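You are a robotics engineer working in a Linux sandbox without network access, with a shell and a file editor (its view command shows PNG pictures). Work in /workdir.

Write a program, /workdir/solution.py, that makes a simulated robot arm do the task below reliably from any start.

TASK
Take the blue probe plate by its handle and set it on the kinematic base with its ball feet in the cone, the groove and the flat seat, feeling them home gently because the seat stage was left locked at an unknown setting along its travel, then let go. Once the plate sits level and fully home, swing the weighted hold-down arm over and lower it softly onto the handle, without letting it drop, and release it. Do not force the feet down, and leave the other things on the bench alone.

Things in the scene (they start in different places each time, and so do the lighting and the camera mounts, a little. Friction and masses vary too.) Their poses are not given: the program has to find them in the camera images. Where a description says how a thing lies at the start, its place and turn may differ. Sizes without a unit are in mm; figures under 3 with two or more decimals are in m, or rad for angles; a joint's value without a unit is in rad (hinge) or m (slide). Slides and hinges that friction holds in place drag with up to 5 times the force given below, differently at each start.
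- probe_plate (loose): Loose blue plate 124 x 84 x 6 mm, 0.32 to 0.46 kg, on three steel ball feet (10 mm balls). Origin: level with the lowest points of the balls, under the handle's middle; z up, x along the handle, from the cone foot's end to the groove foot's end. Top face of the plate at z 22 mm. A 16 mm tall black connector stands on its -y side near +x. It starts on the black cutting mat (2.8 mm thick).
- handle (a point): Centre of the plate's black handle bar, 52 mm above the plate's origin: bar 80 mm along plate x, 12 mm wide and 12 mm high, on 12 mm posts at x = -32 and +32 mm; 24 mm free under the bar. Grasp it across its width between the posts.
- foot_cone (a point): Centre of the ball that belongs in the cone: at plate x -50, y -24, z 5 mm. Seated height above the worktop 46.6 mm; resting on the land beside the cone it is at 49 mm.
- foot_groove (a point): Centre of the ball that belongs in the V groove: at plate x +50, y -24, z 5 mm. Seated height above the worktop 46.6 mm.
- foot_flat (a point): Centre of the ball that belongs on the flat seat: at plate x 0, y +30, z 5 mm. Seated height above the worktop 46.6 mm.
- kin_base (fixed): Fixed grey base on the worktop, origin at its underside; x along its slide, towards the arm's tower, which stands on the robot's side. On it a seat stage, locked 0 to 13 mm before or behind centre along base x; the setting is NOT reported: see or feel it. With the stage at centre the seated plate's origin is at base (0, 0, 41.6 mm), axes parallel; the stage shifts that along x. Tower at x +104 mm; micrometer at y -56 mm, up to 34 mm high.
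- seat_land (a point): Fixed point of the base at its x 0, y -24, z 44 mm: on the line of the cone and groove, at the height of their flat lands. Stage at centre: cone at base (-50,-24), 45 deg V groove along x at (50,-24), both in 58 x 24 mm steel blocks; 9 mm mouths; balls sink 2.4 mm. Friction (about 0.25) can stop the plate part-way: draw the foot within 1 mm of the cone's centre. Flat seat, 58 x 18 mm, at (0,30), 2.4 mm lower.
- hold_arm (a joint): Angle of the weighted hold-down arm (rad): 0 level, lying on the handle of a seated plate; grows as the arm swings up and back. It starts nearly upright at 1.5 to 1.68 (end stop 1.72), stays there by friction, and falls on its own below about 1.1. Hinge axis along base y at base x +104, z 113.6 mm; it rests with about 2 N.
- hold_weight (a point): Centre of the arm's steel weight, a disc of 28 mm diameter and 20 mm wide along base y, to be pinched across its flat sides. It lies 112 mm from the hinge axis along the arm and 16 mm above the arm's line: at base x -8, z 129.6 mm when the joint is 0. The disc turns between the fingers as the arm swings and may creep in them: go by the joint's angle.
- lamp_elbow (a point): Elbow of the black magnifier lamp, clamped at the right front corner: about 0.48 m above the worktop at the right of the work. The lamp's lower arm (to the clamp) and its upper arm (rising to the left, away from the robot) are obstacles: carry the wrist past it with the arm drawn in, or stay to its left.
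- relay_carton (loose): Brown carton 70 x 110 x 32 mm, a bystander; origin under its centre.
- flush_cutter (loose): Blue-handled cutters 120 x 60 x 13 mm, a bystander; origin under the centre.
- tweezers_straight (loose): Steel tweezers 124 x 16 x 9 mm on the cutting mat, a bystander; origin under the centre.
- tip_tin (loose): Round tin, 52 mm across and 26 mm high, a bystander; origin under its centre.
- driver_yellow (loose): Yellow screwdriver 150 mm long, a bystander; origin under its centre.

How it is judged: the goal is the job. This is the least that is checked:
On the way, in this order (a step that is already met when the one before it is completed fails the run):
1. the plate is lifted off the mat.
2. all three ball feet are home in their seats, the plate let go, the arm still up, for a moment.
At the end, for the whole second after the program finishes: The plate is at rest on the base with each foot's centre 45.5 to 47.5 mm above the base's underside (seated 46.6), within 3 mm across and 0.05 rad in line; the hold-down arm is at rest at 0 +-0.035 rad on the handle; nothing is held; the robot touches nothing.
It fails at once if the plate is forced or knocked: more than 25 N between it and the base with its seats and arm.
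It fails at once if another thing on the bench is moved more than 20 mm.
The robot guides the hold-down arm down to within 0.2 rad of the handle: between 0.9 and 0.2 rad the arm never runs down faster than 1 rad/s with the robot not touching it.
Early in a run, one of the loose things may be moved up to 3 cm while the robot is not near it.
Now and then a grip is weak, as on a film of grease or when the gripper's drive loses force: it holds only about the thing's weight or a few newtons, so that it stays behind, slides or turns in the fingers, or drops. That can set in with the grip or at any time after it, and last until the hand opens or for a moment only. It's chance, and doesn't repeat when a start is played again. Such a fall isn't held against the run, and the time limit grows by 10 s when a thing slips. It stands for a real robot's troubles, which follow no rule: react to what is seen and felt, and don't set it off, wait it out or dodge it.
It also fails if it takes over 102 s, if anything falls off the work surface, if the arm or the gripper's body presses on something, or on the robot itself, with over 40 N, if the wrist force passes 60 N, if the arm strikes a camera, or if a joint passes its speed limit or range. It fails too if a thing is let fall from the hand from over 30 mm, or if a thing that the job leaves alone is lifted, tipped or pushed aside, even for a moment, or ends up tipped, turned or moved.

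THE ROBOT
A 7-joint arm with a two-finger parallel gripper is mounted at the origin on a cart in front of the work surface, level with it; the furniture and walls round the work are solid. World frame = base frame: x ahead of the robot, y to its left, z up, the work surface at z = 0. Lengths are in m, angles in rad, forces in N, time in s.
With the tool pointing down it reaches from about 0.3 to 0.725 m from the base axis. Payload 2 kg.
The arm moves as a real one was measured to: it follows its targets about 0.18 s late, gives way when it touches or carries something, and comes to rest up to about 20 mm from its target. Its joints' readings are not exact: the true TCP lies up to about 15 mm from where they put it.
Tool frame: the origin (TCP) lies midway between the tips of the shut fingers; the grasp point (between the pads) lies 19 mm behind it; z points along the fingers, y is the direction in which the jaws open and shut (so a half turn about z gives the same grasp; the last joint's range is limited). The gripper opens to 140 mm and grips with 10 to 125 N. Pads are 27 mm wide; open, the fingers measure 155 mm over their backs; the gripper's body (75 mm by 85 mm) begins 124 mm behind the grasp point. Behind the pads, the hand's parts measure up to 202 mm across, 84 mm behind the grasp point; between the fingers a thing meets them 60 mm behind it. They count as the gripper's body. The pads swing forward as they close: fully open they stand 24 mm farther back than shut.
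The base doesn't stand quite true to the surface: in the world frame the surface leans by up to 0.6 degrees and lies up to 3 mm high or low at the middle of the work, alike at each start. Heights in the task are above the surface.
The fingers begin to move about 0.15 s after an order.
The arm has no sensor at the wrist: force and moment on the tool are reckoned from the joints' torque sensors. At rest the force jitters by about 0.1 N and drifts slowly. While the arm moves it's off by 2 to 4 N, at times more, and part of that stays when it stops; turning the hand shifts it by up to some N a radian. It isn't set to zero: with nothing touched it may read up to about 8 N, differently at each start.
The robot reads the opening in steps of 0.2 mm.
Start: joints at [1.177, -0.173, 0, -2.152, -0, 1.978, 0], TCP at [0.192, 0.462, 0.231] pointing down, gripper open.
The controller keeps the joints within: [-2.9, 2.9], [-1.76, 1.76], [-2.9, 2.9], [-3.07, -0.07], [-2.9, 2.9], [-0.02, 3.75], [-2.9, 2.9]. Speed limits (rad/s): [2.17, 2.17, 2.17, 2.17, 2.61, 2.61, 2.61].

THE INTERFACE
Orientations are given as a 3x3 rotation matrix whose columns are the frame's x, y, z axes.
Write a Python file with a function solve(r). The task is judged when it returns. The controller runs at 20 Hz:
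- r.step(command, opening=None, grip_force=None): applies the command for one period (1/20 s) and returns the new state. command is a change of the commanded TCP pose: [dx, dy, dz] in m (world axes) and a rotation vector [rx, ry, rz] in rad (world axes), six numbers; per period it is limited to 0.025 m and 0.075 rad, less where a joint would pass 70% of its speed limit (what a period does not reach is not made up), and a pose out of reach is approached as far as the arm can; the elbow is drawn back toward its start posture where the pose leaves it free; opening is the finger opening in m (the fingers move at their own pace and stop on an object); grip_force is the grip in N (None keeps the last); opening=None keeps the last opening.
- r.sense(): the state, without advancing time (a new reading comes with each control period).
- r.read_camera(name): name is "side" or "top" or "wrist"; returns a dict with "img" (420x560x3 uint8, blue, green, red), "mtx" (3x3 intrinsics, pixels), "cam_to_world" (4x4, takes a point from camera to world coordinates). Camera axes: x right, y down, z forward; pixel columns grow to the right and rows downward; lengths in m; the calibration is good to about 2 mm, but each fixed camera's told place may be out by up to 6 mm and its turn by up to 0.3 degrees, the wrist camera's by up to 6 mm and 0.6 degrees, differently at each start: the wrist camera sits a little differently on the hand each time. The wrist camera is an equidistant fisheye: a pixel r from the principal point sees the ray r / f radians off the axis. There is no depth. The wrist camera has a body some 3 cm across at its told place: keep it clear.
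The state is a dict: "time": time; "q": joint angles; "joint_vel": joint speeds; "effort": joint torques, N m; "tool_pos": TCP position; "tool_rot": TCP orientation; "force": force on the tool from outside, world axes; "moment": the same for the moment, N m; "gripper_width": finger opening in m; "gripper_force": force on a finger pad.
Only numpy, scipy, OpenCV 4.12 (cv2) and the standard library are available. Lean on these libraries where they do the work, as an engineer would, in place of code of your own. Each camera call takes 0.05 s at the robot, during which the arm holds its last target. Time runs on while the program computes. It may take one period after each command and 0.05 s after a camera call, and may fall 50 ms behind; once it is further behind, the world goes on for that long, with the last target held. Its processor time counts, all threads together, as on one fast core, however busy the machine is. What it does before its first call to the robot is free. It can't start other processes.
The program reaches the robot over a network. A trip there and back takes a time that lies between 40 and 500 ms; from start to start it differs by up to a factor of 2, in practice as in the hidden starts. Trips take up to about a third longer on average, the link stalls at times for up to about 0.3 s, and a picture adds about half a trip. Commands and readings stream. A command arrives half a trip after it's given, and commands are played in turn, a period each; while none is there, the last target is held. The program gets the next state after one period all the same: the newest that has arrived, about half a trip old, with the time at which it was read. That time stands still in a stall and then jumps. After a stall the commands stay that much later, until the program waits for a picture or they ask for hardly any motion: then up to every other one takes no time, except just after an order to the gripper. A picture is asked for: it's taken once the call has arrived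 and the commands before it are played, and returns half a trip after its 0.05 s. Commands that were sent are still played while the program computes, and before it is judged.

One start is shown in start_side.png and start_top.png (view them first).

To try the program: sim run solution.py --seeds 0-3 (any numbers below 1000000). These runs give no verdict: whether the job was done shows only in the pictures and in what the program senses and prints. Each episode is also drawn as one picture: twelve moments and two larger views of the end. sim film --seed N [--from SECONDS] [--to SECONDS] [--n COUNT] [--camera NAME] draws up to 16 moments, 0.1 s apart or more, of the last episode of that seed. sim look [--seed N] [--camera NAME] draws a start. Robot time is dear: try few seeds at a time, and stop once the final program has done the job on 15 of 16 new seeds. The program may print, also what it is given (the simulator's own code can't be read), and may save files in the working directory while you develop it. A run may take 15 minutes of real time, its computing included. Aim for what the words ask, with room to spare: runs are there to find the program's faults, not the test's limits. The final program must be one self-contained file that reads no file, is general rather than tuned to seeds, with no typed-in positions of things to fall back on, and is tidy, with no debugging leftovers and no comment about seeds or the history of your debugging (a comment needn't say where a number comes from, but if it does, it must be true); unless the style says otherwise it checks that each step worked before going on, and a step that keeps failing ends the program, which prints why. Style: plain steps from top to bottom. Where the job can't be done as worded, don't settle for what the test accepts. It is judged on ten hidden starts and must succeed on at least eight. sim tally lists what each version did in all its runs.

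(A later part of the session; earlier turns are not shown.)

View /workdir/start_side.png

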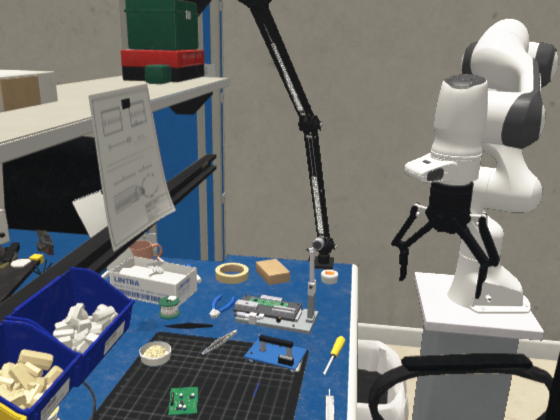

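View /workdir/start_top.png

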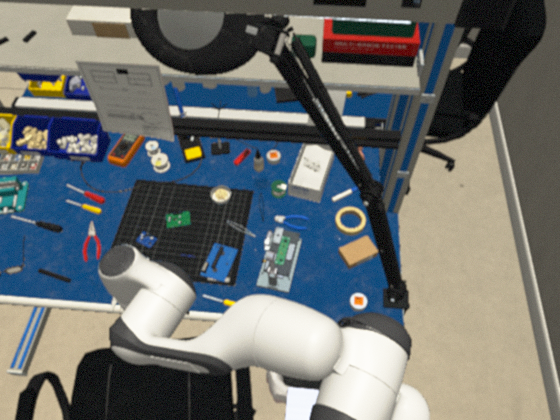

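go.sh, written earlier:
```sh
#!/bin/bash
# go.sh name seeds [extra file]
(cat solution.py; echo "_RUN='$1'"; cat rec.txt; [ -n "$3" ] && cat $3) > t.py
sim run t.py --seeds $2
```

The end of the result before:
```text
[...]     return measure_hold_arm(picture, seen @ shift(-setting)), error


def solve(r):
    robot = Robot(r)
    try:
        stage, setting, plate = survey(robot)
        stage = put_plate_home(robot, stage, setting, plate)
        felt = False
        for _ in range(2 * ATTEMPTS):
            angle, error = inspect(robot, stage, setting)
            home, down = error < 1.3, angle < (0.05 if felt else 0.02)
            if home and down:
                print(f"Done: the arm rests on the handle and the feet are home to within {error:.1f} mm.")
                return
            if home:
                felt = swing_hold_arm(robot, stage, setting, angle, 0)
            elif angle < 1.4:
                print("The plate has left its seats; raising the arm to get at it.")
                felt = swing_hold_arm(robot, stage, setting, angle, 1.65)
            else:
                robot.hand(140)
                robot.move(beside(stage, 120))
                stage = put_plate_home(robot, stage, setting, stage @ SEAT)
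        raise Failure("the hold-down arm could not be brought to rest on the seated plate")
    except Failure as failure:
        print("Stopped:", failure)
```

```bash
cd /workdir && cat -n solution.py | sed -n 1,340p
```

```bash
cd /workdir && cat -n solution.py | sed -n 340,700p; cat go.sh; cat rec.txt; cat x2.txt; ls
```

```text
     1	"""Seat the probe plate on the kinematic base, then lower the hold-down arm onto its handle.
     2	
     3	Poses are 4x4 matrices in metres; the shapes of things are written in millimetres.
     4	"""
     5	import cv2
     6	import numpy as np
     7	from scipy.optimize import least_squares
     8	from scipy.spatial.transform import Rotation
     9	
    10	MM = 1e-3
    11	PERIOD = 0.05
    12	
    13	
    14	class Failure(Exception):
    15	    """A step did not work; the text says why."""
    16	
    17	
    18	# ---------------------------------------------------------------- poses
    19	
    20	def pose(xyz=(0, 0, 0), turn=(0, 0, 0)):
    21	    result = np.eye(4)
    22	    result[:3, :3] = Rotation.from_rotvec(turn).as_matrix()
    23	    result[:3, 3] = xyz
    24	    return result
    25	
    26	
    27	def shift(x=0, y=0, z=0):
    28	    """A translation given in millimetres."""
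    29	    return pose(np.array([x, y, z]) * MM)
    30	
    31	
    32	def twist(start, end):
    33	    """Translation and rotation vector, in world axes, that lead from one pose to another."""
    34	    turn = Rotation.from_matrix(end[:3, :3] @ start[:3, :3].T).as_rotvec()
    35	    return np.r_[end[:3, 3] - start[:3, 3], turn]
    36	
    37	
    38	def displaced(start, by):
    39	    result = pose(start[:3, 3] + by[:3], by[3:])
    40	    result[:3, :3] = result[:3, :3] @ start[:3, :3]
    41	    return result
    42	
    43	
    44	def to_world(frame, points):
    45	    return np.asarray(points) * MM @ frame[:3, :3].T + frame[:3, 3]
    46	
    47	
    48	def to_local(frame, points):
    49	    return (np.asarray(points) - frame[:3, 3]) @ frame[:3, :3] / MM
    50	
    51	
    52	def heading(frame):
    53	    return np.arctan2(frame[1, 0], frame[0, 0])
    54	
    55	
    56	# ---------------------------------------------------------------- the robot
    57	
    58	LINKS = [(0, 0.333, 0), (0, 0, -1), (0, 0.316, 1), (0.0825, 0, 1), (-0.0825, 0.384, -1), (0, 0, 1),
    59	         (0.088, 0, 1)]  # offset, length, twist in quarter turns
    60	FLANGE, TIP = 0.107, 0.3509
    61	JOINT_STIFFNESS = np.diag([40, 30, 50, 25, 35, 25, 10])
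    62	FLANGE_STIFFNESS = np.diag([400, 400, 400, 15, 15, 15])
    63	JOINT_FRICTION = np.array([0.7, 1.1, 0.6, 1.0, 0.65, 0.86, 0.45])
    64	ELBOW_PULL = 0.033  # share of joint 3's angle that the controller takes back each period
    65	
    66	
    67	def kinematics(q):
    68	    """The tool's pose, its Jacobian and the arm's stiffness in joint space."""
    69	    frame, axes, origins = np.eye(4), [], []
    70	    for (offset, length, quarter), angle in zip(LINKS, q):
    71	        ca, sa, c, s = 1 - abs(quarter), quarter, np.cos(angle), np.sin(angle)
    72	        frame = frame @ np.array([[c, -s, 0, offset], [s * ca, c * ca, -sa, -length * sa],
    73	                                  [s * sa, c * sa, ca, length * ca], [0, 0, 0, 1]])
    74	        axes.append(frame[:3, 2])
    75	        origins.append(frame[:3, 3])
    76	    at_flange, at_tip = (np.c_[np.cross(axes, origins[-1] + reach * axes[-1] - origins), axes].T
    77	                         for reach in (FLANGE, TIP))
    78	    frame[:3, 3] += TIP * axes[-1]
    79	    return frame, at_tip, JOINT_STIFFNESS + at_flange.T @ FLANGE_STIFFNESS @ at_flange
    80	
    81	
    82	class Robot:
    83	    """Drives the soft arm: its target is led by what joint friction, sag and the load will take."""
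    84	
    85	    def __init__(self, r):
    86	        self.r = r
    87	        self.state = r.sense()
    88	        self.goal = self.sent = self.tool
    89	        self.q = np.array(self.state["q"])  # joint angles that belong to the goal
    90	        self.way = np.zeros(7)              # direction in which each joint was last asked to turn
    91	        self.lead = np.zeros(7)             # the same, smoothed
    92	        self.trim = np.zeros(7)             # learnt joint torques that cancel the sag
    93	        self.force = np.zeros(3)            # force that the hand is to exert
    94	        self.lever = np.zeros(3)            # where it is to act, from the tool's origin
    95	        self.opening = self.grip_force = None
    96	        self.camera_fix = np.eye(4)
    97	        self.mount = np.linalg.inv(self.tool) @ r.read_camera("wrist")["cam_to_world"]
    98	
    99	    @property
   100	    def tool(self):
   101	        result = pose(self.state["tool_pos"])
   102	        result[:3, :3] = self.state["tool_rot"]
   103	        return result
   104	
   105	    @property
   106	    def width(self):
   107	        return self.state["gripper_width"] / MM
   108	
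   109	    def tick(self, goal=None):
   110	        """One control period. With a goal the joints are helped over their friction."""
   111	        planned, jacobian, stiffness = kinematics(self.q)
   112	        inverse = np.linalg.pinv(jacobian)
   113	        if goal is not None:
   114	            self.goal = goal
   115	        turn = inverse @ twist(planned, self.goal)
   116	        turn -= ELBOW_PULL * self.q[2] * (np.eye(7) - inverse @ jacobian)[:, 2]
   117	        self.q = self.q + turn
   118	        if goal is not None:
   119	            self.way = np.where(np.abs(turn) > 2e-5, np.sign(turn), self.way)
   120	        self.lead += np.clip(self.way - self.lead, -0.5, 0.5)
   121	        wrench = np.r_[self.force, np.cross(self.lever, self.force)]
   122	        torque = self.trim + JOINT_FRICTION * self.lead + jacobian.T @ wrench
   123	        step = twist(self.sent, displaced(self.goal, jacobian @ np.linalg.solve(stiffness, torque)))
   124	        step /= max(1, np.linalg.norm(step[:3]) / 0.022, np.linalg.norm(step[3:]) / 0.065,
   125	                    np.abs(inverse @ step).max() / 0.065)
   126	        self.sent = displaced(self.sent, step)
   127	        self.state = self.r.step(step, self.opening, self.grip_force)
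   128	
   129	    def wait(self, seconds):
   130	        for _ in range(round(seconds / PERIOD)):
   131	            self.tick()
   132	
   133	    def settle(self):
   134	        """Wait until the hand has come to rest."""
   135	        self.wait(0.25)
   136	        for _ in range(10):
   137	            before, time = self.tool, self.state["time"]
   138	            self.wait(0.1)
   139	            if self.state["time"] > time and np.linalg.norm(twist(before, self.tool)[:3]) < 0.2 * MM:
   140	                return
   141	
   142	    def follow(self, path, learn=False, stop=None):
   143	        """Go along a list of goals, one a period. Returns False if stop() ended it early."""
   144	        force = np.array(self.state["force"])
   145	        for i, goal in enumerate(path):
   146	            self.tick(goal)
   147	            if np.linalg.norm(self.state["force"] - force) > 22:
   148	                self.tick(self.tool)
   149	                raise Failure("the hand ran into something")
   150	            if stop and stop():
   151	                self.goal = self.tool
   152	                return False
   153	            if learn and i >= 10:
   154	                # The readings are late, so the miss is taken from the nearest of the recent goals.
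   155	                misses = np.array([twist(self.tool, past) for past in path[i - 10:i - 4]])
   156	                sizes = np.linalg.norm(misses[:, :3], axis=1)
   157	                miss = misses[sizes.argmin()] / max(1, sizes.min() / (3 * MM))
   158	                _, jacobian, stiffness = kinematics(self.q)
   159	                self.trim += 0.09 * stiffness @ np.linalg.pinv(jacobian) @ miss
   160	        return True
   161	
   162	    def move(self, goal, speed=0.2, stop=None):
   163	        start, way = self.goal, twist(self.goal, goal)
   164	        seconds = 0.4 + max(np.linalg.norm(way[:3]) / speed, np.linalg.norm(way[3:]) / 0.7)
   165	        return self.follow([displaced(start, way * u) for u in eased(seconds)], stop=stop)
   166	
   167	    def rise_to(self, height):
   168	        self.move(pose((0, 0, max(height - self.goal[2, 3], 0))) @ self.goal)
   169	
   170	    def approach(self, goal, back, seconds, stop, beyond=0):
   171	        """Come onto a pose from back (a vector in mm), then sink by beyond (mm) to meet what is there.
   172	
   173	        Every joint is kept turning one way, so that its friction is constant and can be trimmed out.
   174	        """
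   175	        _, jacobian, _ = kinematics(self.q)
   176	        senses = np.where(self.way[[0, 1, 0, 3, 4, 5, 6]] < 0, -1, 1)
   177	        slant = jacobian @ (senses * [0.005, 0, 0.005, 0, 0.01, 0, 0.015]) - np.r_[back * MM, 0, 0, 0]
   178	        path = [displaced(goal, -slant * u ** 1.4) for u in np.linspace(1, 0, round(seconds / PERIOD))]
   179	        rest = [shift(z=-depth) @ goal for depth in np.linspace(0, beyond, 12)]
   180	        return (self.move(path[0], stop=stop) and self.follow(path, learn=True, stop=stop)
   181	                and self.follow(rest, stop=stop))
   182	
   183	    def exert(self, force, seconds):
   184	        """Change the force that the hand exerts, smoothly."""
   185	        start = self.force
   186	        for u in eased(seconds):
   187	            self.force = start + (np.asarray(force) - start) * u
   188	            self.tick()
   189	
   190	    def relax(self):
   191	        """Stay where the hand is, without straining against what it touches."""
   192	        self.goal = self.tool
   193	        self.way[:] = 0
   194	        self.wait(0.3)
   195	
   196	    def pushed_up(self, limit):
   197	        """A test for follow(): has the upward force on the hand risen by limit (N) since now?"""
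   198	        start = self.state["force"][2]
   199	        return lambda: self.state["force"][2] - start > limit
   200	
   201	    def hand(self, width, force=None):
   202	        self.opening, self.grip_force = width * MM, force
   203	
   204	    def grip(self, width, force):
   205	        """Close the fingers. Returns whether they firmly hold something of this width (mm)."""
   206	        self.hand(0, force)
   207	        self.wait(0.7)
   208	        self.settle()
   209	        return abs(self.width - width) < 3 and self.state["gripper_force"] > force / 2
   210	
   211	    def release(self, width):
   212	        self.hand(width)
   213	        self.force = np.zeros(3)
   214	        for _ in range(20):
   215	            self.wait(0.1)
   216	            if self.width > width - 3:
   217	                return
   218	        raise Failure("the fingers do not open")
   219	
   220	    def look(self):
   221	        self.settle()
   222	        shot = self.r.read_camera("wrist")
   223	        tool = shot["cam_to_world"] @ np.linalg.inv(self.mount)
   224	        return Picture(shot, tool @ self.camera_fix @ self.mount, tool)
   225	
   226	
   227	def eased(seconds):
   228	    u = np.linspace(0, 1, round(seconds / PERIOD) + 1)[1:]
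   229	    return u * u * (3 - 2 * u)
   230	
   231	
   232	# ---------------------------------------------------------------- pictures
   233	
   234	GREY, BLUE, RED, NOT_BLACK = range(4)
   235	LINEAR = (255 * (np.arange(256) / 255) ** 2.2).astype(np.float32)
   236	
   237	
   238	class Picture:
   239	    """A camera image. One that comes with the tool's pose is from the wrist's fisheye."""
   240	
   241	    def __init__(self, shot, camera, tool=None):
   242	        self.image, self.mtx, self.camera, self.tool = shot["img"], shot["mtx"], camera, tool
   243	        self.eye = camera[:3, 3]
   244	        # In linear light a blurred edge stays where it is.
   245	        b, g, r = cv2.split(cv2.GaussianBlur(cv2.LUT(self.image, LINEAR), (0, 0), 0.6))
   246	        black = np.percentile(g[::4, ::4], 8) + 0.1
   247	        self.layers = cv2.merge([(b + g + r) / 3, b - r, r, 60 * np.log(np.clip(g / black, 0.5, 6))])
   248	
   249	    def project(self, points):
   250	        p = (points - self.eye) @ self.camera[:3, :3]
   251	        off_axis = np.hypot(p[..., :1], p[..., 1:2]) + 1e-12
   252	        scale = 1 / p[..., 2:] if self.tool is None else np.arctan2(off_axis, p[..., 2:]) / off_axis
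   253	        return p[..., :2] * scale * np.diag(self.mtx)[:2] + self.mtx[:2, 2]
   254	
   255	    def sample(self, pixels):
   256	        """The layers' values at a two-dimensional array of pixels."""
   257	        return cv2.remap(self.layers, pixels.astype(np.float32), None, cv2.INTER_CUBIC,
   258	                         borderMode=cv2.BORDER_REPLICATE)
   259	
   260	    def search(self, patches, near, radius, turns, pixel, blue_only=False):
   261	        """Coarse pose of a thing, by matching a painted likeness at a pixel size given in mm.
   262	
   263	        It is sought in the xy plane of the pose near, within radius (mm) and at the given turns.
   264	        patches are (x0, x1, y0, y1, z, colour) rectangles; the first one is the backdrop.
   265	        """
   266	        x0, x1, y0, y1, height, _ = patches[0]
   267	        half = int((radius + np.hypot(max(-x0, x1), max(-y0, y1))) / pixel)
   268	        grid = np.arange(-half, half + 1) * pixel
   269	        plane = np.dstack([*np.meshgrid(grid, grid), np.full((len(grid),) * 2, height)])
   270	        uv = self.project(to_world(near, plane)).astype(np.float32)
   271	        source = self.layers[..., BLUE] if blue_only else self.image.astype(np.float32)
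   272	        view = cv2.remap(cv2.GaussianBlur(source, (0, 0), 0.8), uv, None, cv2.INTER_LINEAR)
   273	        best_score, best_pose = -1, None
   274	        for turn in turns:
   275	            frame = near @ pose(turn=(0, 0, turn))
   276	            eye = to_local(frame, self.eye)
   277	            likeness = np.zeros((y1 - y0, x1 - x0) + view.shape[2:], np.float32)
   278	            for a0, a1, b0, b1, z, colour in patches:
   279	                corner = (height - z) * eye[:2] / (eye[2] - z) - (x0, y0)
   280	                cv2.rectangle(likeness, np.int32(corner + (a0, b0)), np.int32(corner + (a1, b1)), colour, -1)
   281	            likeness = cv2.resize(likeness, None, fx=1 / pixel, fy=1 / pixel, interpolation=cv2.INTER_AREA)
   282	            spin = cv2.getRotationMatrix2D((half, half), np.degrees(turn), 1)
   283	            scores = cv2.matchTemplate(cv2.warpAffine(view, spin, view.shape[:2]), likeness,
   284	                                       cv2.TM_CCOEFF_NORMED)
   285	            _, score, _, (u, v) = cv2.minMaxLoc(scores)
   286	            if score > best_score:
   287	                best_score = score
   288	                best_pose = frame @ shift((u + 0.5 - half) * pixel - x0, (v + 0.5 - half) * pixel - y0)
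   289	        return best_pose
   290	
   291	    def steps(self, frame, edges, offsets):
   292	        """The edge points' pixels, their normals, and the fall in brightness at offsets along these."""
   293	        uv = self.project(to_world(frame, edges[:, :3]))
   294	        along = self.project(to_world(frame, edges[:, :3] + 0.1 * edges[:, 3:6])) - uv
   295	        normal = np.c_[-along[:, 1], along[:, 0]] / np.linalg.norm(along, axis=1, keepdims=True)
   296	        spots = uv[:, None] + np.r_[offsets - 0.5, offsets + 0.5][:, None] * normal[:, None]
   297	        inner, outer = np.split(self.sample(spots)[np.arange(len(uv)), :, edges[:, 6].astype(int)], 2, axis=1)
   298	        return uv, normal, inner - outer
   299	
   300	    def support(self, frame, edges):
   301	        """How strongly the picture shows these edges just where they would be."""
   302	        return np.tanh(self.steps(frame, edges, np.zeros(1))[2] / 30).mean()
   303	
   304	    def fit(self, start, edges, slack, reaches):
   305	        """Refine a pose on its edges. Returns it with the share of the edge points that agree.
   306	
   307	        slack is the doubt about the start along (mm) and about (rad) its own axes, and reaches
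   308	        says how many pixels to look to either side, round by round.
   309	        """
   310	        slack = np.array(slack) * [MM, MM, MM, 1, 1, 1]
   311	        change = np.zeros(6)
   312	
   313	        def moved(x):
   314	            return start @ pose(*(x * slack).reshape(2, 3))
   315	
   316	        def misses(x):
   317	            return ((self.project(to_world(moved(x), points)) - found) * normal).sum(axis=1)
   318	
   319	        def residuals(x):
   320	            """Stray edge points count for little; leaving the start always counts in full."""
   321	            return np.r_[tolerance * np.arctan(misses(x) / tolerance), x]
   322	
   323	        for reach in reaches:
   324	            offsets = np.arange(-reach, reach + 0.1, 0.5)
   325	            uv, normal, fall = self.steps(moved(change), edges, offsets)
   326	            peak = fall[:, 1:-1].argmax(axis=1) + 1
   327	            before, top, after = (fall[np.arange(len(peak)), peak + k] for k in (-1, 0, 1))
   328	            seen = (top > 6) & (top > before) & (top > after)
   329	            offset = offsets[peak] + 0.25 * (before - after) / np.minimum(before - 2 * top + after, -1e-6)
   330	            points, found, normal = edges[seen, :3], (uv + offset[:, None] * normal)[seen], normal[seen]
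   331	            tolerance = 0.5 * max(1, reach - 2)
   332	            change = least_squares(residuals, change, ftol=1e-4, max_nfev=20).x
   333	        return moved(change), np.sum(np.abs(misses(change)) < 0.6) / len(edges)
   334	
   335	
   336	# ---------------------------------------------------------------- what the things look like
   337	# An edge point is a row (x, y, z, tangent, layer), with the brighter side to the tangent's left.
   338	
   339	def line(a, b, layer, spacing=3):
   340	    a, b = np.array(a, float), np.array(b, float)
```

```text
   340	    a, b = np.array(a, float), np.array(b, float)
   341	    length = np.linalg.norm(b - a)
   342	    tangent = (b - a) / length
   343	    along = np.linspace(1.5, length - 1.5, max(2, round(length / spacing)))
   344	    return np.array([[*(a + s * tangent), *tangent, layer] for s in along])
   345	
   346	
   347	def outline(x0, x1, y0, y1, z, layer, dark=False):
   348	    """A rectangle; z may give a height for each side, in the order -y, +x, +y, -x."""
   349	    corners = [(x0, y0), (x1, y0), (x1, y1), (x0, y1), (x0, y0)]
   350	    edges = np.vstack([line((*a, h), (*b, h), layer)
   351	                       for a, b, h in zip(corners, corners[1:], np.broadcast_to(z, 4))])
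   352	    edges[:, 3:6] *= -1 if dark else 1
   353	    return edges
   354	
   355	
   356	def circle(x, y, z, radius, layer, count, dark=False):
   357	    angles = np.arange(count) * 2 * np.pi / count
   358	    sense = -1 if dark else 1
   359	    return np.array([[x + radius * c, y + radius * s, z, -sense * s, sense * c, 0, layer]
   360	                     for c, s in zip(np.cos(angles), np.sin(angles))])
   361	
   362	
   363	STEEL = (220, 220, 220)
   364	BASE_PATCHES = [(-108, 108, -72, 72, 36, (140, 85, 40)), (-86, 114, -53, 53, 12, (190, 190, 185)),
   365	                (-80, 80, -42, 42, 32, (110, 110, 110)), (-80, -20, -62, -50, 32, STEEL),
   366	                (-52, 52, -11, 17, 40, (105, 140, 75)), (-29, 29, 21, 39, 42, STEEL),
   367	                (-79, -21, -36, -12, 44, STEEL), (21, 79, -36, -12, 44, STEEL),
   368	                (21, 79, -28, -20, 44, (110, 110, 110))]
   369	PLATE_PATCHES = [(-76, 76, -54, 58, 22, 20), (-62, 62, -40, 44, 22, 150), (19, 51, -38, -26, 22, 0),
   370	                 (19, 51, -38, -26, 38, 0), (-39, -25, -7, 7, 24, 0), (25, 39, -7, 7, 24, 0),
   371	                 (-40, 40, -7, 7, 54, 0)]
   372	
   373	# In the stage's frame: the base's frame, shifted by the stage's setting.
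   374	STAGE_EDGES = np.vstack(
   375	    [outline(-79, -21, -36, -12, 44, GREY), outline(21, 79, -36, -28.5, 44, GREY),
   376	     outline(21, 79, -19.5, -12, 44, GREY), outline(-29, 29, 21, 39, 41.6, GREY),
   377	     circle(-50, -24, 44, 4.4, GREY, 12, dark=True)]
   378	    + [circle(x, -31.5, 44, 1.6, GREY, 8, dark=True) for x in (-74, -26, 26, 74)]
   379	    + [circle(x, y, 41.2, 2.3, RED, 8) for x in (-47, 47) for y in (-6.4, 13.5)]
   380	    + [circle(x, y, 40.3, 1.4, RED, 4) for x in range(-24, 25, 8) for y in (-1.45, 8.6)])
   381	# In the base's frame: the bottom plate and the tops of the hinge's cheeks.
   382	BASE_EDGES = np.vstack([line((20, -52.6, 11.5), (113.4, -52.6, 11.5), RED),
   383	                        line((113.4, -52.6, 11.5), (113.4, -22, 11.5), RED, 2),
   384	                        line((113.4, 22, 11.5), (113.4, 52.6, 11.5), RED, 2),
   385	                        line((113.4, 52.6, 11.5), (-70, 52.6, 11.5), RED),
   386	                        outline(96, 112, -13, -8, 121.5, RED), outline(96, 112, 8, 13, 121.5, RED)])
   387	# In the tool's frame, with the hand fully open: the outlines of the two fingertips.
   388	FINGERTIP = np.array([(-12.5, 75.9, -50), (-12.5, 75.9, -24), (-12.5, 70.3, -24), (12.5, 70.3, -24),
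   389	                      (12.5, 70.3, -50)])
   390	FINGER_EDGES = np.vstack([line(a, b, NOT_BLACK, 2) for corners in (FINGERTIP, FINGERTIP[::-1] * (1, -1, 1))
   391	                          for a, b in zip(corners, corners[1:])])
   392	
   393	FEET = np.array([(-50, -24, 5), (50, -24, 5), (0, 30, 5)])  # cone, groove, flat
   394	SEAT = shift(z=41.6)                                        # the seated plate in the stage's frame
   395	HAND_DOWN = pose(turn=(0, np.pi, 0))                        # fingers down, camera on the +x side
   396	HANDLE_GRASP = shift(z=52 - 15) @ HAND_DOWN
   397	LEAN = pose(turn=(0, 0.25, 0))                              # keeps the wrist back from the lamp
   398	WEIGHT_GRASP = LEAN @ shift(z=-17) @ HAND_DOWN
   399	PLATE_WEIGHT = 3.8                                          # N
   400	PRESS = 8                                                   # N, asked of the hand to seat the feet
   401	CARRY = 32                                                  # mm above the seat
   402	ATTEMPTS = 4
   403	
   404	
   405	def plate_edges(picture, plate):
   406	    """The plate's edges for this camera: a side of the handle that faces it shows its lower edge."""
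   407	    x, y, _ = to_local(plate, picture.eye)
   408	    handle_heights = np.where([y < -6, x > 40, y > 6, x < -40], 47.9, 55.8)
   409	    return np.vstack([outline(-61.65, 61.65, -39.55, 43.55, 20.1, BLUE),
   410	                      outline(-40, 40, -6, 6, handle_heights, BLUE, dark=True),
   411	                      circle(32, 0, 22.8, 8.35, BLUE, 16, dark=True)]
   412	                     + [circle(fx, fy, 23.3, 3.35, BLUE, 8, dark=True) for fx, fy, _ in FEET[[0, 2]]])
   413	
   414	
   415	def base_edges(setting):
   416	    """All edges of the base, in the stage's frame."""
   417	    return np.vstack([STAGE_EDGES, BASE_EDGES - [setting, 0, 0, 0, 0, 0, 0]])
   418	
   419	
   420	def weight_centre(base, angle):
   421	    """The hold-down weight's centre, with the base's axes."""
   422	    c, s = np.cos(angle), np.sin(angle)
   423	    return base @ shift(104 - 112 * c + 16 * s, 0, 113.6 + 112 * s + 16 * c)
   424	
   425	
   426	# ---------------------------------------------------------------- finding the things
   427	
   428	def measure_fingers(picture):
   429	    """Where the open fingers appear, from where they should (mm), with the share of agreeing edges."""
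   430	    shifts = [picture.tool @ shift(x, y) for x in range(-8, 9) for y in range(-8, 9)]
   431	    guess = max(shifts, key=lambda frame: picture.support(frame, FINGER_EDGES))
   432	    fingers, agree = picture.fit(guess, FINGER_EDGES, (5, 5, 5, 0, 0, 0.005), (6, 4, 3, 2))
   433	    return to_local(picture.tool, fingers[:3, 3]), agree
   434	
   435	
   436	def measure_bare_stage(picture, near):
   437	    """The stage's pose and its setting (mm) along the base, from a picture with nothing on it."""
   438	    guess = picture.search(BASE_PATCHES, near, 35, np.linspace(-0.2, 0.2, 11), 2)
   439	    stage, _ = picture.fit(guess, STAGE_EDGES, (5, 5, 10, 0, 0, 0.05), (6, 4, 3, 2))
   440	    setting = 0
   441	    for span, reaches in ((16, (4, 3, 2)), (4, (2,)), (1, (2,))):
   442	        setting = max(setting + np.linspace(-span, span, 25),
   443	                      key=lambda s: picture.support(stage @ shift(-s), BASE_EDGES))
   444	        stage, agree = picture.fit(stage, base_edges(setting), (5, 5, 5, 0.03, 0.03, 0.03), reaches)
   445	    if agree < 0.5:
   446	        raise Failure("the base cannot be found")
   447	    return stage, setting
   448	
   449	
   450	def measure_covered_stage(picture, stage, setting, plate):
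   451	    """The stage's pose from those of its edges that the plate leaves in view."""
   452	    def in_view(edges):
   453	        eye, points = to_local(plate, picture.eye), to_local(plate, to_world(stage, edges[:, :3]))
   454	        through = points + (eye - points) * (20 - points[:, 2:]) / (eye[2] - points[:, 2:])
   455	        return edges[(np.abs(through[:, :2] - (0, 2)) > (64, 45)).any(axis=1)]
   456	
   457	    stage, agree = picture.fit(stage, in_view(base_edges(setting)), (4, 4, 0.5, 0.008, 0.008, 0.005), (6, 4, 2, 2))
   458	    stage, _ = picture.fit(stage, in_view(STAGE_EDGES), (1, 0, 0, 0, 0, 0), (2,))
   459	    if agree < 0.4:
   460	        raise Failure("the base cannot be made out beside the plate")
   461	    return stage
   462	
   463	
   464	def measure_plate(picture, guess, slack=(5, 5, 10, 0.05, 0.05, 0.05), reaches=(8, 5, 3)):
   465	    plate, _ = picture.fit(guess, plate_edges(picture, guess), slack, reaches)
   466	    return picture.fit(plate, plate_edges(picture, plate), slack, (2, 2))
   467	
   468	
   469	def find_plate(picture, stage, near, radius):
   470	    """The plate's pose, on the bench, on the base or leaning on the base's side; None if not seen."""
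   471	    x, y, _ = to_local(stage, near)
   472	    places = [(shift(x, y, 2), radius), (shift(x, y, 42), radius)]
   473	    places += [(shift(0, -65 * side, 18) @ pose(turn=(side * roll, 0, 0)), 50)
   474	               for side in (1, -1) for roll in (0.35, 0.7)]
   475	    best_plate, best_agree = None, 0.4
   476	    for place, reach in places:
   477	        rough = picture.search(PLATE_PATCHES, stage @ place, reach, np.arange(-np.pi, np.pi, 0.2), 4, True)
   478	        for half_turn in (0, np.pi):
   479	            guess = picture.search(PLATE_PATCHES, rough, 15, half_turn + np.linspace(-0.15, 0.15, 7), 2, True)
   480	            plate, agree = measure_plate(picture, guess)
   481	            if agree > best_agree:
   482	                best_plate, best_agree = plate, agree
   483	        if best_agree > 0.75:
   484	            break
   485	    return best_plate
   486	
   487	
   488	def measure_held_plate(robot, expected):
   489	    """A picture, and the plate's pose in the tool's frame; None for it if it is not seen there."""
   490	    picture = robot.look()
   491	    fits = [measure_plate(picture, picture.tool @ expected @ shift(z=-drop)) for drop in (0, 12)]
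   492	    plate, agree = max(fits, key=lambda fit: fit[1])
   493	    return picture, np.linalg.inv(picture.tool) @ plate if agree > 0.3 else None
   494	
   495	
   496	def measure_seating(picture, stage, setting):
   497	    """The stage's pose, and how far (mm) the feet are from the cone's centre and the groove's line."""
   498	    plate, agree = measure_plate(picture, stage @ SEAT)
   499	    if agree < 0.45 or np.linalg.norm(to_local(stage @ SEAT, plate[:3, 3])) > 15:
   500	        return stage, np.inf
   501	    stage = measure_covered_stage(picture, stage, setting, plate)
   502	    x, y, _ = to_local(stage @ SEAT, plate[:3, 3])
   503	    level = stage @ SEAT @ pose((x * MM, y * MM, 0), (0, 0, heading(plate) - heading(stage)))
   504	    level, _ = measure_plate(picture, level, (2, 2, 0, 0, 0, 0.02), (3,))
   505	    off = to_local(stage @ SEAT, to_world(level, FEET)) - FEET
   506	    return stage, max(np.hypot(*off[0, :2]), abs(off[1, 1]))
   507	
   508	
   509	def measure_hold_arm(picture, base):
   510	    """The hold-down arm's angle, from its weight: a bright drum with a dark, rimmed face on its -y side."""
   511	    turns = np.arange(24) * np.pi / 12
   512	    face, rim = (np.c_[radius * np.cos(turns), np.full(24, -11), radius * np.sin(turns)] for radius in (7.5, 12))
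   513	    drum = np.array([(x, y, 12.5) for x in np.linspace(-6, 6, 6) for y in np.linspace(-6, 6, 4)])
   514	
   515	    def likeness(angle):
   516	        pixels = picture.project(to_world(weight_centre(base, angle), [face, rim, drum]))
   517	        on_face, on_rim, on_drum = np.log(np.maximum(picture.sample(pixels)[..., RED], 1))
   518	        return (np.minimum(on_rim - on_face, 1).mean() - on_face.std()
   519	                + np.minimum(on_drum - on_face.mean(), 2).mean() - on_drum.std())
   520	
   521	    angles = np.arange(-0.08, 1.75, 0.008)
   522	    scores = [likeness(angle) for angle in angles]
   523	    if max(scores) < 1:
   524	        raise Failure("the hold-down arm's weight cannot be seen")
   525	    return angles[np.argmax(scores)]
   526	
   527	
   528	# ---------------------------------------------------------------- the steps
   529	
   530	def beside(stage, height):
   531	    """A pose to the left of the base, where the wrist can rise and sink clear of the lamp."""
   532	    return stage @ shift(20, -140, height) @ HAND_DOWN
   533	
   534	
   535	def survey(robot):
   536	    """Find the base and the plate, and where the wrist camera really sits."""
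   537	    shot = robot.r.read_camera("top")
   538	    towards_robot = np.pi + np.linspace(-0.75, 0.75, 11)
   539	    base = Picture(shot, shot["cam_to_world"]).search(BASE_PATCHES, shift(x=500), 450, towards_robot, 4)
   540	
   541	    robot.hand(140)
   542	    robot.move(beside(base, 260), speed=0.25)
   543	    overview = robot.look()
   544	    stage, _ = measure_bare_stage(overview, base)
   545	    plate = find_plate(overview, stage, robot.goal[:3, 3], 200)
   546	    if plate is None:
   547	        robot.move(beside(stage @ shift(-50, -60), 220))
   548	        plate = find_plate(robot.look(), stage, robot.goal[:3, 3], 200)
   549	    if plate is None:
   550	        raise Failure("the plate cannot be found")
   551	
   552	    robot.move(beside(stage, 120))
   553	    robot.move(stage @ SEAT @ shift(z=CARRY) @ HANDLE_GRASP)
   554	    offset, agree = max(measure_fingers(overview), measure_fingers(robot.look()), key=lambda fit: fit[1])
   555	    if agree > 0.55:
   556	        robot.camera_fix = shift(*-offset)
   557	    else:
   558	        print("The fingertips are not clearly seen; going by the camera's told place.")
   559	    stage, setting = measure_bare_stage(robot.look(), stage)
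   560	    return stage, setting, plate
   561	
   562	
   563	def pick_plate(robot, stage, plate):
   564	    """Lift the plate to carrying height. Returns its pose in the tool's frame, or None on a slip."""
   565	    grasp = plate @ HANDLE_GRASP
   566	    robot.hand(36)
   567	    if not robot.approach(grasp, 35 * plate[:3, 2], 1.8, robot.pushed_up(10)):
   568	        print("The fingers touched something on the way to the handle.")
   569	        return None
   570	    if not robot.grip(11, 40):
   571	        print("The fingers got no firm hold of the handle.")
   572	        return None
   573	
   574	    rise = max((stage @ SEAT)[2, 3] / MM + CARRY - plate[2, 3] / MM, 20)
   575	    expected = np.linalg.inv(robot.tool) @ plate
   576	    robot.force, robot.lever = np.array([0, 0, PLATE_WEIGHT]), np.zeros(3)
   577	    if not robot.move(shift(z=rise) @ grasp, speed=0.08, stop=lambda: robot.width < 7):
   578	        print("The plate slipped out of the fingers as it was lifted.")
   579	        return None
   580	    _, held = measure_held_plate(robot, expected)
   581	    if held is None or np.linalg.norm(to_world(expected, (0, 0, 52)) - to_world(held, (0, 0, 52))) > 4 * MM:
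   582	        print("The plate slid in the fingers; setting it down for a new grip.")
   583	        if robot.width > 7:
   584	            robot.move(grasp, speed=0.025, stop=robot.pushed_up(7))
   585	            robot.settle()
   586	        return None
   587	    return held
   588	
   589	
   590	def seat_plate(robot, stage, setting, held):
   591	    """Carry the plate over the seats, lower it and feel the feet home. The fingers stay shut."""
   592	    def dropped():
   593	        return robot.width < 7
   594	
   595	    robot.move(stage @ SEAT @ shift(z=CARRY) @ np.linalg.inv(held), speed=0.13, stop=dropped)
   596	    picture, seen = measure_held_plate(robot, held)
   597	    if dropped():
   598	        print("The plate slipped out of the fingers on the way.")
   599	        return
   600	    if seen is not None:
   601	        held = seen
   602	        stage = measure_covered_stage(picture, stage, setting, picture.tool @ held)
   603	
   604	    touched = robot.pushed_up(8)
   605	    robot.approach(stage @ SEAT @ np.linalg.inv(held), 24 * stage[:3, 2], 3.2,
   606	                   stop=lambda: touched() or dropped(), beyond=3)
   607	    if dropped():
   608	        print("The plate slipped out of the fingers over the base.")
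   609	        return
   610	
   611	    # Bear down lightly, a little towards the cone foot, and draw the feet along the groove each
   612	    # way. The pull is enough to take a foot down the cone's wall, but not up the other side.
   613	    robot.relax()
   614	    robot.lever = to_world(robot.goal @ held, (-10, -5, 5)) - robot.goal[:3, 3]
   615	    robot.exert((0, 0, -PRESS), 0.6)
   616	    _, jacobian, _ = kinematics(robot.q)
   617	    for sense in (1, -1, 1):
   618	        pull = sense * stage[:3, 0]
   619	        robot.way = np.sign(np.linalg.pinv(jacobian) @ np.r_[pull, 0, 0, 0]) * [0.85, 0.85, 0.85, 0.85, 0, 0.85, 0]
   620	        robot.exert(2.5 * pull - (0, 0, PRESS), 0.4)
   621	        robot.wait(0.45)
   622	    robot.way[:] = 0
   623	    robot.exert((0, 0, 0), 0.4)
   624	
   625	
   626	def put_plate_home(robot, stage, setting, plate):
   627	    """Pick, seat, let go and look, until the plate is seen to be home. Returns the stage's pose."""
   628	    travel = (stage @ SEAT @ shift(z=CARRY) @ HANDLE_GRASP)[2, 3]
   629	    for _ in range(ATTEMPTS):
   630	        above = plate @ shift(z=35) @ HANDLE_GRASP
   631	        above[2, 3] = max(above[2, 3], travel)
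   632	        robot.move(above)
   633	        plate = find_plate(robot.look(), stage, plate[:3, 3], 45)
   634	        if plate is None:
   635	            raise Failure("the plate is no longer where it was seen")
   636	
   637	        held = pick_plate(robot, stage, plate)
   638	        if held is not None:
   639	            seat_plate(robot, stage, setting, held)
   640	        robot.release(36)
   641	        robot.rise_to(travel)
   642	        robot.release(140)
   643	
   644	        picture = robot.look()
   645	        stage, error = measure_seating(picture, stage, setting)
   646	        if error < 0.65:
   647	            print(f"The plate is home, to within {error:.1f} mm.")
   648	            return stage
   649	        plate = find_plate(picture, stage, robot.goal[:3, 3], 90)
   650	        if plate is None:
   651	            robot.move(beside(stage, 140))
   652	            plate = find_plate(robot.look(), stage, robot.goal[:3, 3], 150)
   653	        if plate is None:
   654	            raise Failure("the plate was lost and cannot be found standing on its feet")
   655	        print("The plate is not home yet; taking it again.")
   656	    raise Failure(f"the plate was not home after {ATTEMPTS} attempts")
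   657	
   658	
   659	def lower_onto_handle(robot, on_weight, angle):
   660	    """Lead the weight on down until the handle stops the hand. Returns whether it did."""
   661	    robot.settle()
   662	    pressing, track = robot.pushed_up(2.5), []
   663	
   664	    def resting():
   665	        time, height = robot.state["time"], robot.tool[2, 3]
   666	        track.append((time, height))
   667	        sunk = np.interp(time - 0.5, *np.transpose(track)) - height
   668	        return time - track[0][0] > 1 and sunk < 1.5 * MM and pressing()
   669	
   670	    # The disc may have crept in the fingers, so the path runs on past the level arm.
   671	    path = [on_weight(a) for a in np.arange(angle, -0.4, -0.1 * PERIOD)]
   672	    lowest = on_weight(-0.25)[2, 3]
   673	    robot.follow(path, stop=lambda: resting() or robot.width < 15 or robot.tool[2, 3] < lowest)
   674	    return resting() and robot.width > 15
   675	
   676	
   677	def swing_hold_arm(robot, stage, setting, start, end):
   678	    """Pinch the weight, lead the arm to an angle and let go. Returns whether the handle was felt."""
   679	    def on_weight(angle):
   680	        return weight_centre(stage @ shift(-setting), angle) @ WEIGHT_GRASP
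   681	
   682	    robot.move(shift(z=65) @ on_weight(start))
   683	    stage = measure_covered_stage(robot.look(), stage, setting, stage @ SEAT)
   684	    pause = end if end > 0 else min(start, 0.2)
   685	    swing = [on_weight(start + (pause - start) * u) for u in eased(0.5 + 2.5 * abs(pause - start))]
   686	    felt = False
   687	    if not (robot.approach(on_weight(start), 45 * stage[:3, 2], 1.8, robot.pushed_up(10)) and robot.grip(20, 25)):
   688	        print("The fingers got no firm hold of the weight.")
   689	    elif not robot.follow(swing, stop=lambda: robot.width < 15):
   690	        print("The weight slipped out of the fingers.")
   691	    elif end == 0:
   692	        felt = lower_onto_handle(robot, on_weight, pause)
   693	        if not felt:
   694	            print("The handle was not felt under the arm.")
   695	    robot.relax()
   696	    robot.release(50)
   697	    robot.rise_to(max(robot.goal[2, 3], on_weight(0)[2, 3]) + 65 * MM)
   698	    return felt
   699	
   700	
#!/bin/bash
# go.sh name seeds [extra file]
(cat solution.py; echo "_RUN='$1'"; cat rec.txt; [ -n "$3" ] && cat $3) > t.py
sim run t.py --seeds $2

_solve = solve
class _Rec:
    def __init__(s, r): s.r=r; s.log=[]; s.pics=[]
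    def sense(s): return s.r.sense()
    def step(s, c, o=None, f=None):
        st=s.r.step(c,o,f); R=_robots[-1]
        s.log.append(dict(st,cmd=np.array(c),op=o,gf=f,goal=R.goal.copy(),sent=R.sent.copy(),trim=R.trim.copy(),lead=R.lead.copy(),want=R.force.copy())); return st
    def read_camera(s, n):
        c=s.r.read_camera(n); s.pics.append(dict(c,name=n,i=len(s.log),t=s.r.sense()['time'],fix=_robots[-1].camera_fix.copy())); return c
_robots=[]
_init=Robot.__init__
def _i(self,r): _robots.append(self); _init(self,r)
Robot.__init__=_i
def solve(r):
    import pickle,builtins,traceback
    np.set_printoptions(precision=3,suppress=True,linewidth=200)
    p=_Rec(r); out=[]
    def pr(*a):
        s='%.1f [%d] '%(r.sense()['time'],len(p.pics)-1)+' '.join(('%.3f'%x if isinstance(x,float) else str(x)) for x in a); out.append(s); builtins.print(s)
    globals()['print']=pr
    try: _solve(p)
    except Exception: builtins.print(traceback.format_exc())
    tag='%05d'%(int(p.pics[0]['img'].sum())%100000)
    pickle.dump(dict(log=p.log,pics=p.pics,out=out),open('/workdir/d/%s_%s.pkl'%(_RUN,tag),'wb')); builtins.print('saved %s_%s'%(_RUN,tag))
# test only: let go of things at chosen moments
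_step=_Rec.step; _st=dict(n=0,phase=0,k=0)
def _faulty(s,c,o=None,f=None):
    import sys
    R=_robots[-1]; fr=sys._getframe(); names={}
    while fr: names[fr.f_code.co_name]=fr.f_locals; fr=fr.f_back
    if 'plan' not in _st and 'put_plate_home' in names:
        _st['plan']=_PLANS[int(round(names['put_plate_home']['stage'][0,3]*1e4))%len(_PLANS)] if isinstance(_PLANS,list) else _PLANS[min(_PLANS,key=lambda y:abs(y-names['put_plate_home']['stage'][1,3]))]; print('PLAN',_st['plan'])
    plan=_st.get('plan',{})
    if 'lift' in plan and 'pick_plate' in names and 'expected' in names['pick_plate']: del plan['lift']; _st['k']=17; _st['w']=.014
    if 'carry' in plan and 'seat_plate' in names and np.hypot(*to_local(names['seat_plate']['stage'],R.tool[:3,3])[:2])<plan['carry']+25: del plan['carry']; _st['k']=4; _st['w']=.014; print('DROP')
    if 'arm' in plan and 'swing_hold_arm' in names and R.opening==0 and to_local(names['swing_hold_arm']['stage'],R.tool[:3,3])[0]<plan['arm']: del plan['arm']; _st['k']=plan.get('k',10); _st['w']=plan.get('w',.023); print('DROP ARM')
    if _st['k']>0: _st['k']-=1; o=_st['w']
    return _step(s,c,o,f)
_Rec.step=_faulty
c1.py
c2.py
d
e0.py
e1.py
fake.py
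go.sh
id1.py
id2.py
kin.py
lamp.py
looks
o1.py
o10.py
o11.py
o12.py
o2.py
o3.py
o4.py
o5.py
o6.py
o7.py
o8.py
o9.py
pics
rec.txt
show.py
solution.py
start_side.png
start_top.png
t.py
u.py
v1.py
v10.py
v2.py
v3.py
v4.py
v5.py
v6.py
v7.py
v8.py
v9.py
vis.py
x1.txt
x2.txt
x3.txt
```

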